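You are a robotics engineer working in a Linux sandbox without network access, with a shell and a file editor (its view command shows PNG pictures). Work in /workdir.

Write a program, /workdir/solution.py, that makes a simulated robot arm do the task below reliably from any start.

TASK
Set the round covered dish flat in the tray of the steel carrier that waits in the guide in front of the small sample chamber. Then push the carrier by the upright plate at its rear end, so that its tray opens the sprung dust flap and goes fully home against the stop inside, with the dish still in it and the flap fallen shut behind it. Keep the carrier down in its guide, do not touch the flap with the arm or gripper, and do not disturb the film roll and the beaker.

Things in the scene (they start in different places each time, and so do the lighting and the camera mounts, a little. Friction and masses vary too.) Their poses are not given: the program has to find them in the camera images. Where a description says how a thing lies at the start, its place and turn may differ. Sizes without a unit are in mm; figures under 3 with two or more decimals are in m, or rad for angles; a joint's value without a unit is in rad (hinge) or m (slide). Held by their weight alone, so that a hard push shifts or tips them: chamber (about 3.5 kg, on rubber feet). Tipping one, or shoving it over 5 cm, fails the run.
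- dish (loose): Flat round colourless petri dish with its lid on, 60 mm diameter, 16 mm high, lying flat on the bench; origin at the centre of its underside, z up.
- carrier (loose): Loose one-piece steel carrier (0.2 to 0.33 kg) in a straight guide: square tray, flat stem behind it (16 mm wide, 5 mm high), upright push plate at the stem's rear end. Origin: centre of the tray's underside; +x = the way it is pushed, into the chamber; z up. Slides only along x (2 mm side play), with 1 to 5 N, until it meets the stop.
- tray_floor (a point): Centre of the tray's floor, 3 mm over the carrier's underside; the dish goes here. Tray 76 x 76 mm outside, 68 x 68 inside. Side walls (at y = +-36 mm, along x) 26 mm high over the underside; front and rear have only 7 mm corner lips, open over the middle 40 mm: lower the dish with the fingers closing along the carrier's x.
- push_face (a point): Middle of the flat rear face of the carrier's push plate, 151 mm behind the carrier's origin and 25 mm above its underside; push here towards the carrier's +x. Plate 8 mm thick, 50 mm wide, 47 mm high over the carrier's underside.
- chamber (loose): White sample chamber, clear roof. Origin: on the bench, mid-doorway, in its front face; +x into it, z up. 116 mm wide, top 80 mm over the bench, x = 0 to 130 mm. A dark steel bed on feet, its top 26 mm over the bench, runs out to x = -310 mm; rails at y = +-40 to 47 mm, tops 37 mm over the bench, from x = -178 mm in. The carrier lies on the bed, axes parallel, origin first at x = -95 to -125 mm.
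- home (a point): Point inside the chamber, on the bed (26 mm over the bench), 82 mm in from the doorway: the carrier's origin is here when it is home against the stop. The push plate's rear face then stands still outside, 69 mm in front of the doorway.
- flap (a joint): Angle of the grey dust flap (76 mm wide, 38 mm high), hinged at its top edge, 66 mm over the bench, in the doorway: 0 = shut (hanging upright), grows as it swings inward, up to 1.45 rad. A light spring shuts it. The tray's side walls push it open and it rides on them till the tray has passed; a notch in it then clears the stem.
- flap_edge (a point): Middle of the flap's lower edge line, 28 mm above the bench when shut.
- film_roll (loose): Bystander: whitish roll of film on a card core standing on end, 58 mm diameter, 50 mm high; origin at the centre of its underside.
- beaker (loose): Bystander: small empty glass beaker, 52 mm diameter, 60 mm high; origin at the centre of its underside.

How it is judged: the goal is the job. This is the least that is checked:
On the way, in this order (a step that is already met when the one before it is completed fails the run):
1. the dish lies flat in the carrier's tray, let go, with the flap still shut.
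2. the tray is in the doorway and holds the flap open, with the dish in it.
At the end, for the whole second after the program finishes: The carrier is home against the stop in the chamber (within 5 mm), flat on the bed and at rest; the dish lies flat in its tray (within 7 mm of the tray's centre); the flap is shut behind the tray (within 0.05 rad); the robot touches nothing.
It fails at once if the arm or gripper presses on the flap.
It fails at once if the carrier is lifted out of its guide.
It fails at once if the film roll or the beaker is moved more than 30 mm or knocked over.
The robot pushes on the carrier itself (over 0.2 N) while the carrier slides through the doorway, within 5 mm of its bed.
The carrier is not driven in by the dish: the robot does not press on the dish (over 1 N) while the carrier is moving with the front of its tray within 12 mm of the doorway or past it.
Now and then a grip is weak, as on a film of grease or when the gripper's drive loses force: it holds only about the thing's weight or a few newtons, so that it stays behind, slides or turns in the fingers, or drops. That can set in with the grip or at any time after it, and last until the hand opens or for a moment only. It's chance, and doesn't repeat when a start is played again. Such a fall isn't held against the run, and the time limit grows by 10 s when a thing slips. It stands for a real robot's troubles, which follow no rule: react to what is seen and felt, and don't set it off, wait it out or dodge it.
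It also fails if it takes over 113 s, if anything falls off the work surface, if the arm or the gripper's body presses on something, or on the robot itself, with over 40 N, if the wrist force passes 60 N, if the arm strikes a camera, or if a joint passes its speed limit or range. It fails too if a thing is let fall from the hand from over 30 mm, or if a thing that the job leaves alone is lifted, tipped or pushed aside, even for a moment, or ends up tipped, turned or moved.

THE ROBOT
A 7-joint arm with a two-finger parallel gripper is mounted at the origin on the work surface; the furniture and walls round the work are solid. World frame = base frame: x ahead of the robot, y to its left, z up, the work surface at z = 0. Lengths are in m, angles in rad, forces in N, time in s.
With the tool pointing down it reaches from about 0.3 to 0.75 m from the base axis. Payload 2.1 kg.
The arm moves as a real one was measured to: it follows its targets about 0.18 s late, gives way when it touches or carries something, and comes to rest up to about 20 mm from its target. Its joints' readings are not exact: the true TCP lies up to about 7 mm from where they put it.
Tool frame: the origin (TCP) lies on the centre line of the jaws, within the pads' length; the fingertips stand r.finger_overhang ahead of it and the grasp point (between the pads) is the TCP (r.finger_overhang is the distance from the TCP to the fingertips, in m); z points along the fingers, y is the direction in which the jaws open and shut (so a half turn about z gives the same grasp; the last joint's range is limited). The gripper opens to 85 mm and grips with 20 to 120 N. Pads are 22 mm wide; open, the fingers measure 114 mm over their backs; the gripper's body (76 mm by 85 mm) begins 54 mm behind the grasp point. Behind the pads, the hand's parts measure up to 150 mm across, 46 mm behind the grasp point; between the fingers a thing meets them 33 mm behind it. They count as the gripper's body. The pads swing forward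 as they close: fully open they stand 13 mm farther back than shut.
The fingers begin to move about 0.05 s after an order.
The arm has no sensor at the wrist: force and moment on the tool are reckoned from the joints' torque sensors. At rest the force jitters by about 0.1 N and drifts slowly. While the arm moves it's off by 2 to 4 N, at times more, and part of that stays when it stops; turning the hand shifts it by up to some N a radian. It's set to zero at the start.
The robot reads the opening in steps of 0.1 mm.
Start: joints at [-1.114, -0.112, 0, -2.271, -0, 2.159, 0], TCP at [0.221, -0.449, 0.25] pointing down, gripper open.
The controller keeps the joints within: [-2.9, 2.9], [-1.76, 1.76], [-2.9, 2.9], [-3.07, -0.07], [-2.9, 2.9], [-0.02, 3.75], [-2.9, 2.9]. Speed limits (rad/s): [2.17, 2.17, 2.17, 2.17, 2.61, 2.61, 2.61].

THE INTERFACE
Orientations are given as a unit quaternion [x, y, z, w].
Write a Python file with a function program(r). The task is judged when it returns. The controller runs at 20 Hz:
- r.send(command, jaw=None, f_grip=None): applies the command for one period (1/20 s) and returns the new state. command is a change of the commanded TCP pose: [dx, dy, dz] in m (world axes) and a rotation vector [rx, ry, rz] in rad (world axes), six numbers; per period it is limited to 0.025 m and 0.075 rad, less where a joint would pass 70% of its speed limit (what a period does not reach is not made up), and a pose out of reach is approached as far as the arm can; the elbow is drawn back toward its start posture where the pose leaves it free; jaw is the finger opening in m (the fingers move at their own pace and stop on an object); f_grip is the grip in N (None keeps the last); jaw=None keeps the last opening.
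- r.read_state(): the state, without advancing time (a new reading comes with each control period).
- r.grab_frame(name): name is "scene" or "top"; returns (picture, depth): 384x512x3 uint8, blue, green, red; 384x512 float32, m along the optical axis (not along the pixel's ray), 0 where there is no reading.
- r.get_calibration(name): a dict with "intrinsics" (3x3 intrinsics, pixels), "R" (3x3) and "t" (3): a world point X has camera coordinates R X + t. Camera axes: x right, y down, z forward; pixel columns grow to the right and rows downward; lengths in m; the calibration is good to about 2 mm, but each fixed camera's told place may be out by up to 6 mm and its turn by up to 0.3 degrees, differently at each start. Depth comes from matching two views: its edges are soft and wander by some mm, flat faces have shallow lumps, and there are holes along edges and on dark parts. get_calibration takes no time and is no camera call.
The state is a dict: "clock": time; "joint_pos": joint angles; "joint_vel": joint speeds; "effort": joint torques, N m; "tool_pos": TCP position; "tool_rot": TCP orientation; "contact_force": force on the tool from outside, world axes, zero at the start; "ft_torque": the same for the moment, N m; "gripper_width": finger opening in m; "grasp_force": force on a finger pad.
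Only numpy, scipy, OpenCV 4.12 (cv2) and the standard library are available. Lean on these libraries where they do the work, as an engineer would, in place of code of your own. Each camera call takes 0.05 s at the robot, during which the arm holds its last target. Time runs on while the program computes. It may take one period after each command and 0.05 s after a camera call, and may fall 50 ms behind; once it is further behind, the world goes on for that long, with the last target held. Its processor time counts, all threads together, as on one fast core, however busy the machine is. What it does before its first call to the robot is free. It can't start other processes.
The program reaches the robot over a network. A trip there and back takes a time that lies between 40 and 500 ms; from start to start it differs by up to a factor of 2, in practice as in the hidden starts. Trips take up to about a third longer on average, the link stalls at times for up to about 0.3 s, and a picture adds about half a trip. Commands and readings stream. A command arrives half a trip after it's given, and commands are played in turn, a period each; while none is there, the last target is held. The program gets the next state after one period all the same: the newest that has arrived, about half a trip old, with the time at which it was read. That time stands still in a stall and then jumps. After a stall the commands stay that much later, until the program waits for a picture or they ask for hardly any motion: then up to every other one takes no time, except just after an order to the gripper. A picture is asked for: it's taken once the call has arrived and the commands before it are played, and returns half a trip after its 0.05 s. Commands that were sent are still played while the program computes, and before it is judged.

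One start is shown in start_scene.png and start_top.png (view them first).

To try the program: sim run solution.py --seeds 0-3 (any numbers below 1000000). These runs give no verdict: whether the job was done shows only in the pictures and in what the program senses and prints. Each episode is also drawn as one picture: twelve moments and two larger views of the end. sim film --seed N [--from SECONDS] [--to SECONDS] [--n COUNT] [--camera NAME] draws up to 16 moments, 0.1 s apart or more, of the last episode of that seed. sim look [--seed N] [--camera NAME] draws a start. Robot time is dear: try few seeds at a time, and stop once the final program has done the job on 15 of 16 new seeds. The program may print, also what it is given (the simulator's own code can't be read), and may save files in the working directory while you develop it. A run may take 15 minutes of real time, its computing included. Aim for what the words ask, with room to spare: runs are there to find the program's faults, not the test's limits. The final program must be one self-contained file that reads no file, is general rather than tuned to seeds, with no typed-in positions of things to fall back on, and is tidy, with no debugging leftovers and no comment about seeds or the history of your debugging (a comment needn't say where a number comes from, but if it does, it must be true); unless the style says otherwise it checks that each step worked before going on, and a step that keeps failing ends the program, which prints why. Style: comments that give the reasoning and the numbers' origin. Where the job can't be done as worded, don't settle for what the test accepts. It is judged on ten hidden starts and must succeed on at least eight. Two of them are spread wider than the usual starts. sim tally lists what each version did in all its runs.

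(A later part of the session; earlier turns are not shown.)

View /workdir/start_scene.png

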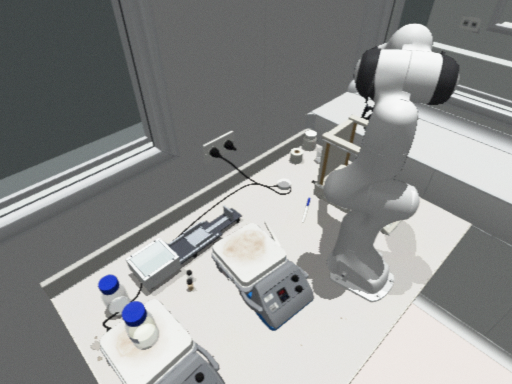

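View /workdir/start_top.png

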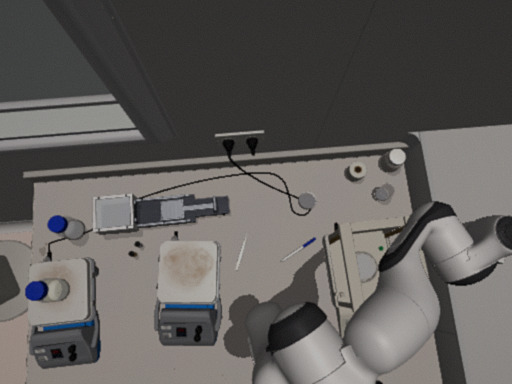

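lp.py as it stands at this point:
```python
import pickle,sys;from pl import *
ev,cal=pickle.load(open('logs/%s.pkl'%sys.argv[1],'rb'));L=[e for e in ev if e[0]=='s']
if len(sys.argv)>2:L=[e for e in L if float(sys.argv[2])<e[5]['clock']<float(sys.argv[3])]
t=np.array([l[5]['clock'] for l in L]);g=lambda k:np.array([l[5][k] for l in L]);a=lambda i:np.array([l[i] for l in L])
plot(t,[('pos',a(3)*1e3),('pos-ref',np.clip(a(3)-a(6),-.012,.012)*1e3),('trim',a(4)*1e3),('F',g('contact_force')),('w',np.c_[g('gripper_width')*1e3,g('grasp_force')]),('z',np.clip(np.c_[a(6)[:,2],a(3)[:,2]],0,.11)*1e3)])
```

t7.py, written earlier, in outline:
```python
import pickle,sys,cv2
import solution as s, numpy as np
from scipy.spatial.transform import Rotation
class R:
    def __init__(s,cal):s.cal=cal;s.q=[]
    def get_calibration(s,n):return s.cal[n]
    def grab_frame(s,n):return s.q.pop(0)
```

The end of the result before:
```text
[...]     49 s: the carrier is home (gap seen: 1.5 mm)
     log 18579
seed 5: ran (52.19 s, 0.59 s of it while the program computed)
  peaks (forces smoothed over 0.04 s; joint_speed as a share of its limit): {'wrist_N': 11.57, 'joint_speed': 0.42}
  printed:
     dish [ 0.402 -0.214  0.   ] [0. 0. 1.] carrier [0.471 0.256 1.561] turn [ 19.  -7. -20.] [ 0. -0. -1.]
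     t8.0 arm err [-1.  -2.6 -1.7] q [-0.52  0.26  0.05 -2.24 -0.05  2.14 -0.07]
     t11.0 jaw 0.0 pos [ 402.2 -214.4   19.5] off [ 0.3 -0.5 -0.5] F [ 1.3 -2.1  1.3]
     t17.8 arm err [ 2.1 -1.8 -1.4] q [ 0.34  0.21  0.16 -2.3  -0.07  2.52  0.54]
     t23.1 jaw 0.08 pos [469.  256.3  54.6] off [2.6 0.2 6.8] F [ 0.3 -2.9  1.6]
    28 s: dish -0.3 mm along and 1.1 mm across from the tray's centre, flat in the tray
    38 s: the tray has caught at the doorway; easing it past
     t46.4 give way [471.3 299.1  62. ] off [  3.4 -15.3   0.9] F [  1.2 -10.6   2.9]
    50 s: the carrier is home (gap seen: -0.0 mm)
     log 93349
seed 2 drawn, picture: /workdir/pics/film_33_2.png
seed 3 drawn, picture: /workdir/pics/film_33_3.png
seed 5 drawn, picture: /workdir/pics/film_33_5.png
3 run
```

```bash
cd /workdir; python3 lp.py 77056 18 50; cp p.png p0.png; python3 lp.py 93349 17 50; python3 t7.py 77056 18579 93349
```

View /workdir/p0.png

View /workdir/p.png

View /workdir/pics/film_33_5.png

```text
77056 [-106.088    0.782    0.   ] 0.7247245111396744
77056 [53.569 -0.72   0.   ] 0.39818628686641794
18579 [-121.02     0.384    0.   ] 0.3239781930568166
18579 [49.551 -2.931  0.   ] -2.1989524723735325
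93349 [-122.329    0.215    0.   ] 0.18978730323755486
93349 [51.024 -1.103  0.   ] -1.5536718684065431
```

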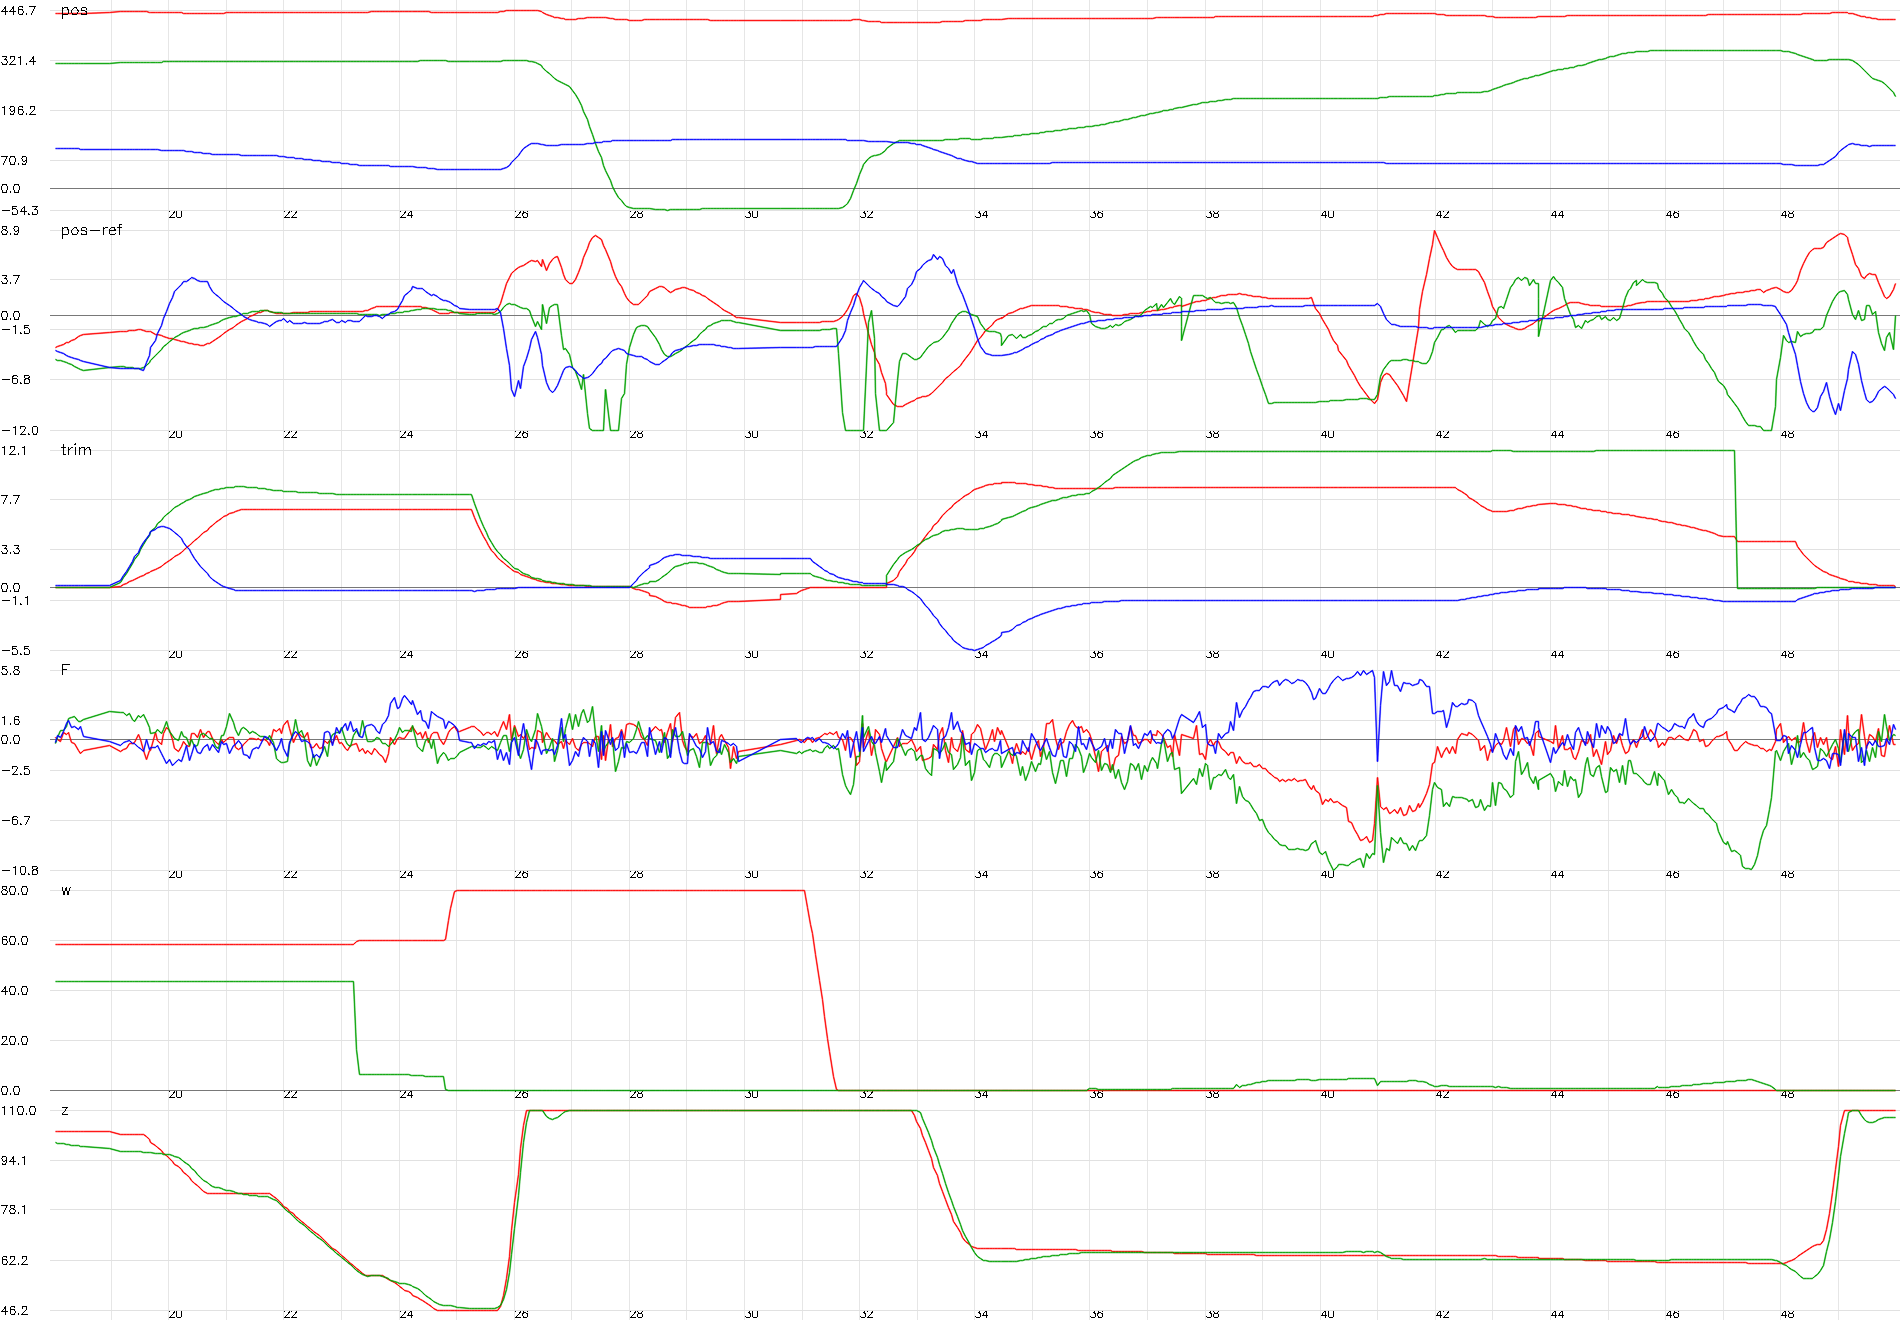

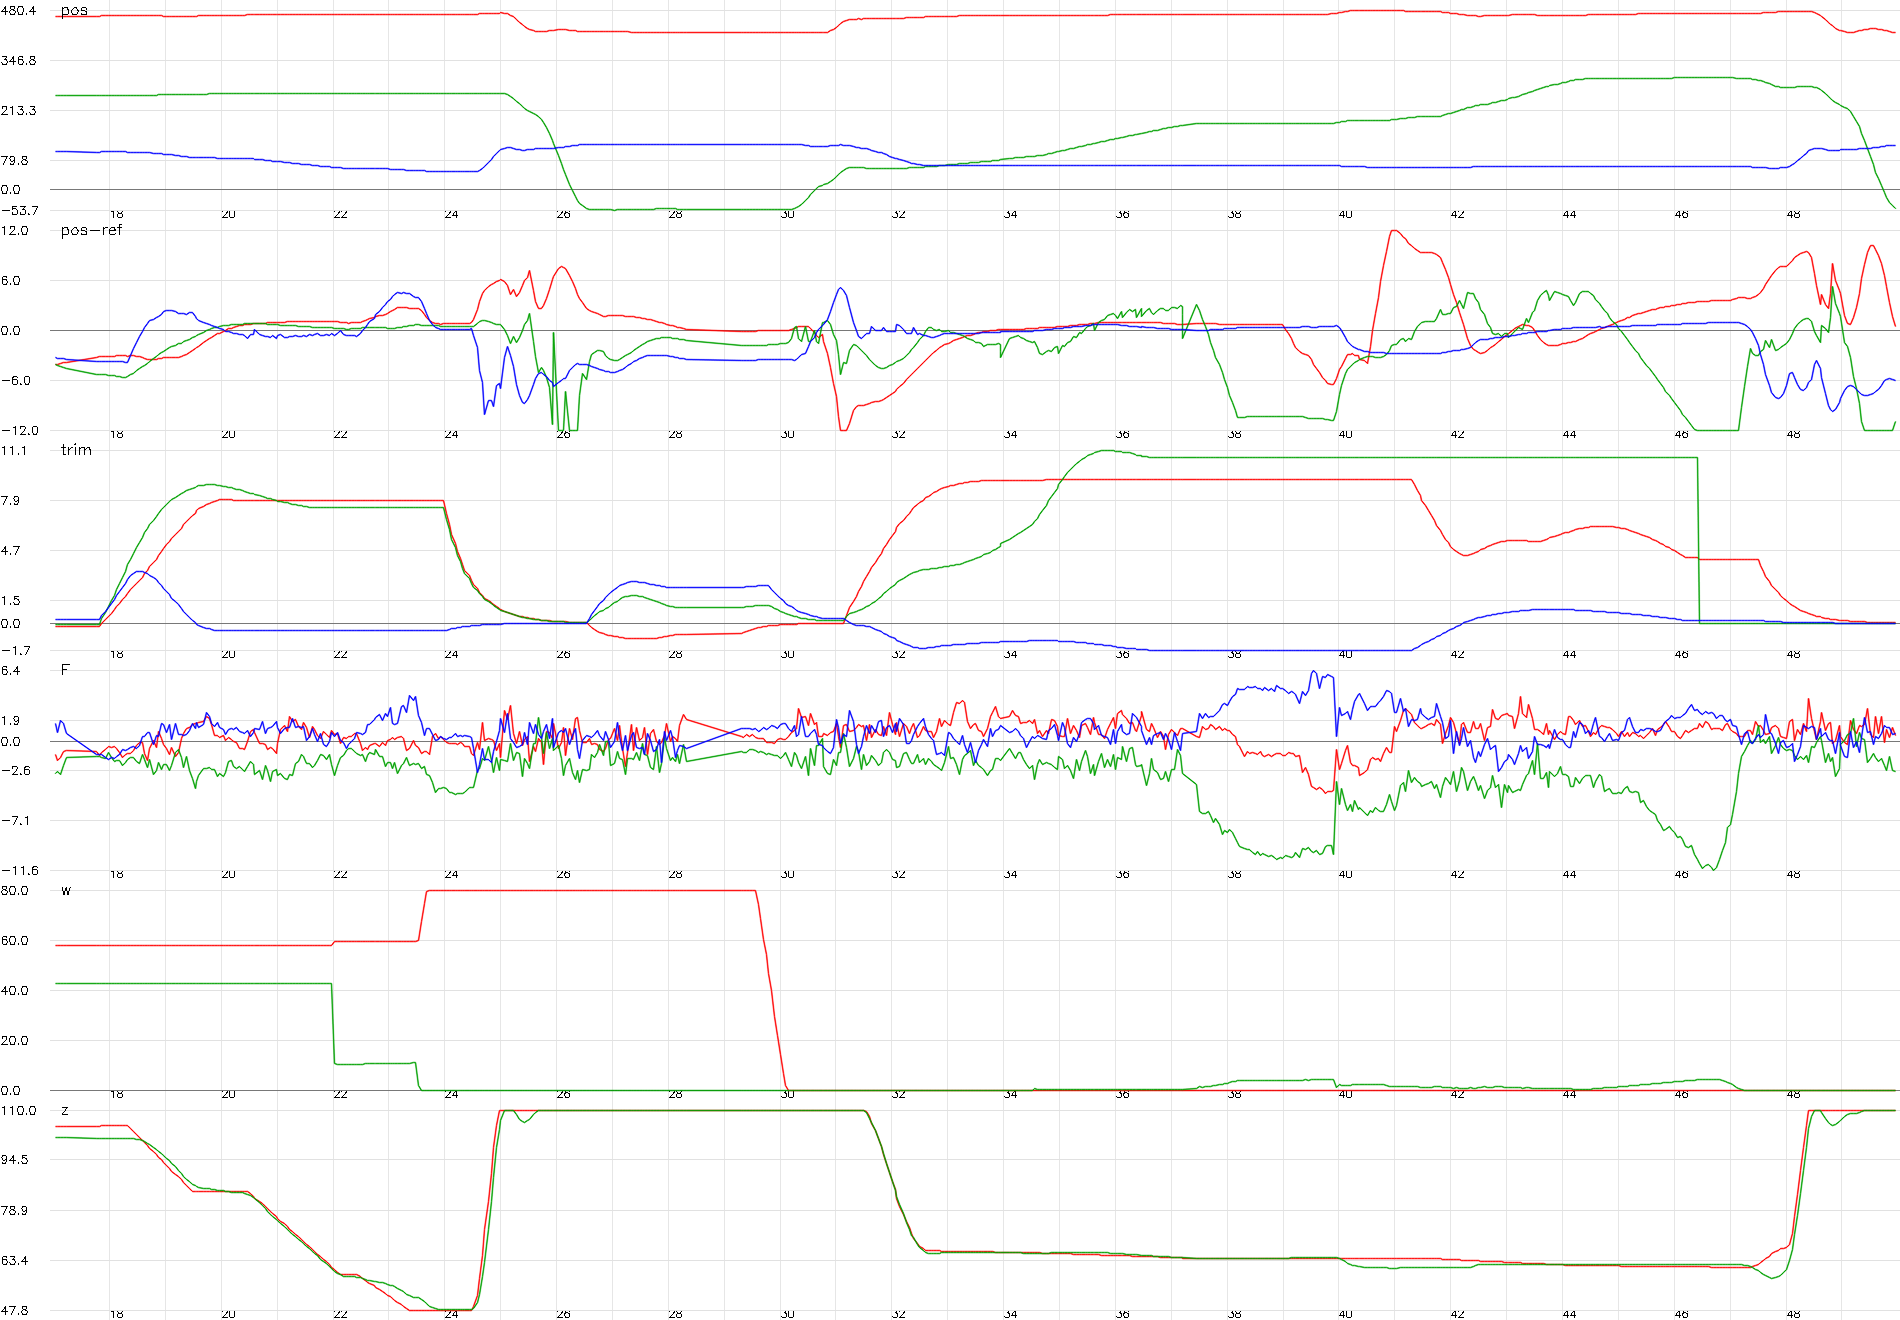

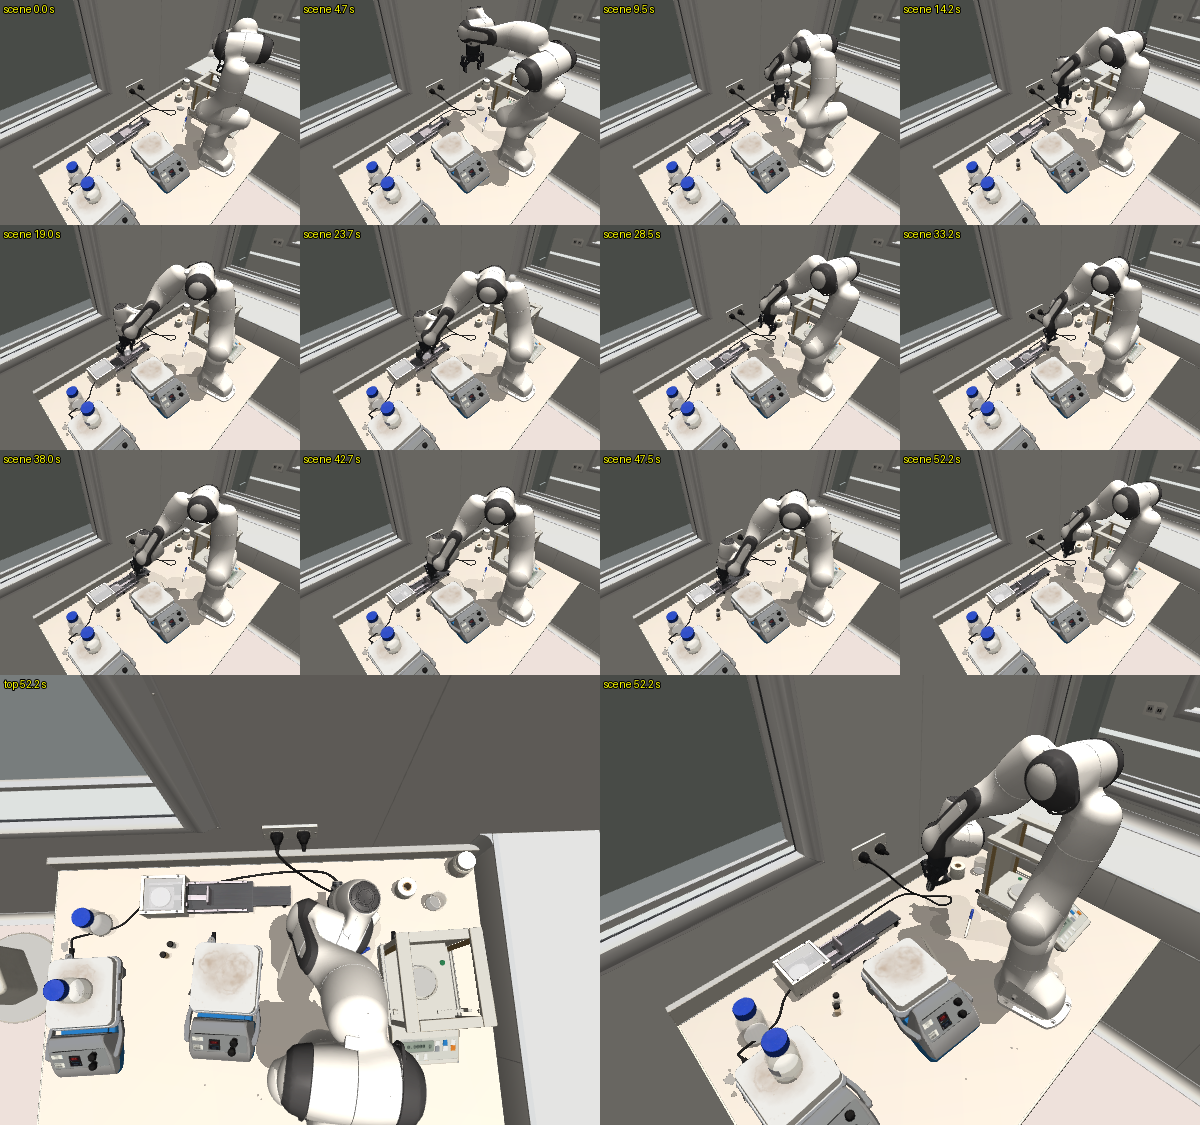

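```bash
cd /workdir; cat > t9.py <<'E'
from t7 import *
for k in sys.argv[1:]:
    V=load(k);g,c=s.find_carrier(V[0][0],s.find_guide(V[0][0]));ev,_=pickle.load(open('logs/%s.pkl'%k,'rb'));L=[e for e in ev if e[0]=='s' and e[1]=='push']
    f=s.heading(g[2]);sl=s.local(g,s.at_height(c,0))[0];o=[]
    for x in (sl,(sl-.038)/2,-.042):
        for e in L:
            R=Rotation.from_quat(e[5]['tool_rot']);tip=s.local(g,e[3]+R.apply([0,0,.019]))
            if tip[2]<.055 and tip[0]+.011+.151>x:
                y=R.apply([0,1,0]);y*=np.sign(y@s.heading(g[2]+np.pi/2));o.append((round(float(np.degrees(-y@f)),2),round(float(tip[1]*1e3),1)));break
    print(k,o,'stop x',max(s.local(g,e[3]+Rotation.from_quat(e[5]['tool_rot']).apply([0,0,.019]))[0]+.162 for e in L).round(4))
E
python3 t9.py 77056 18579 93349 4803
```

```text
77056 [(0.04, -0.3), (0.01, -0.2), (-0.05, -1.6)] stop x 0.0866
18579 [(-0.05, -0.2), (-0.03, -0.7), (-0.01, -0.8)] stop x 0.0841
93349 [(-0.03, 0.0), (-0.03, -0.6), (0.01, -0.3)] stop x 0.0853
4803 [(0.05, 0.7), (-0.02, -1.1), (-0.04, -1.0)] stop x 0.0859
```

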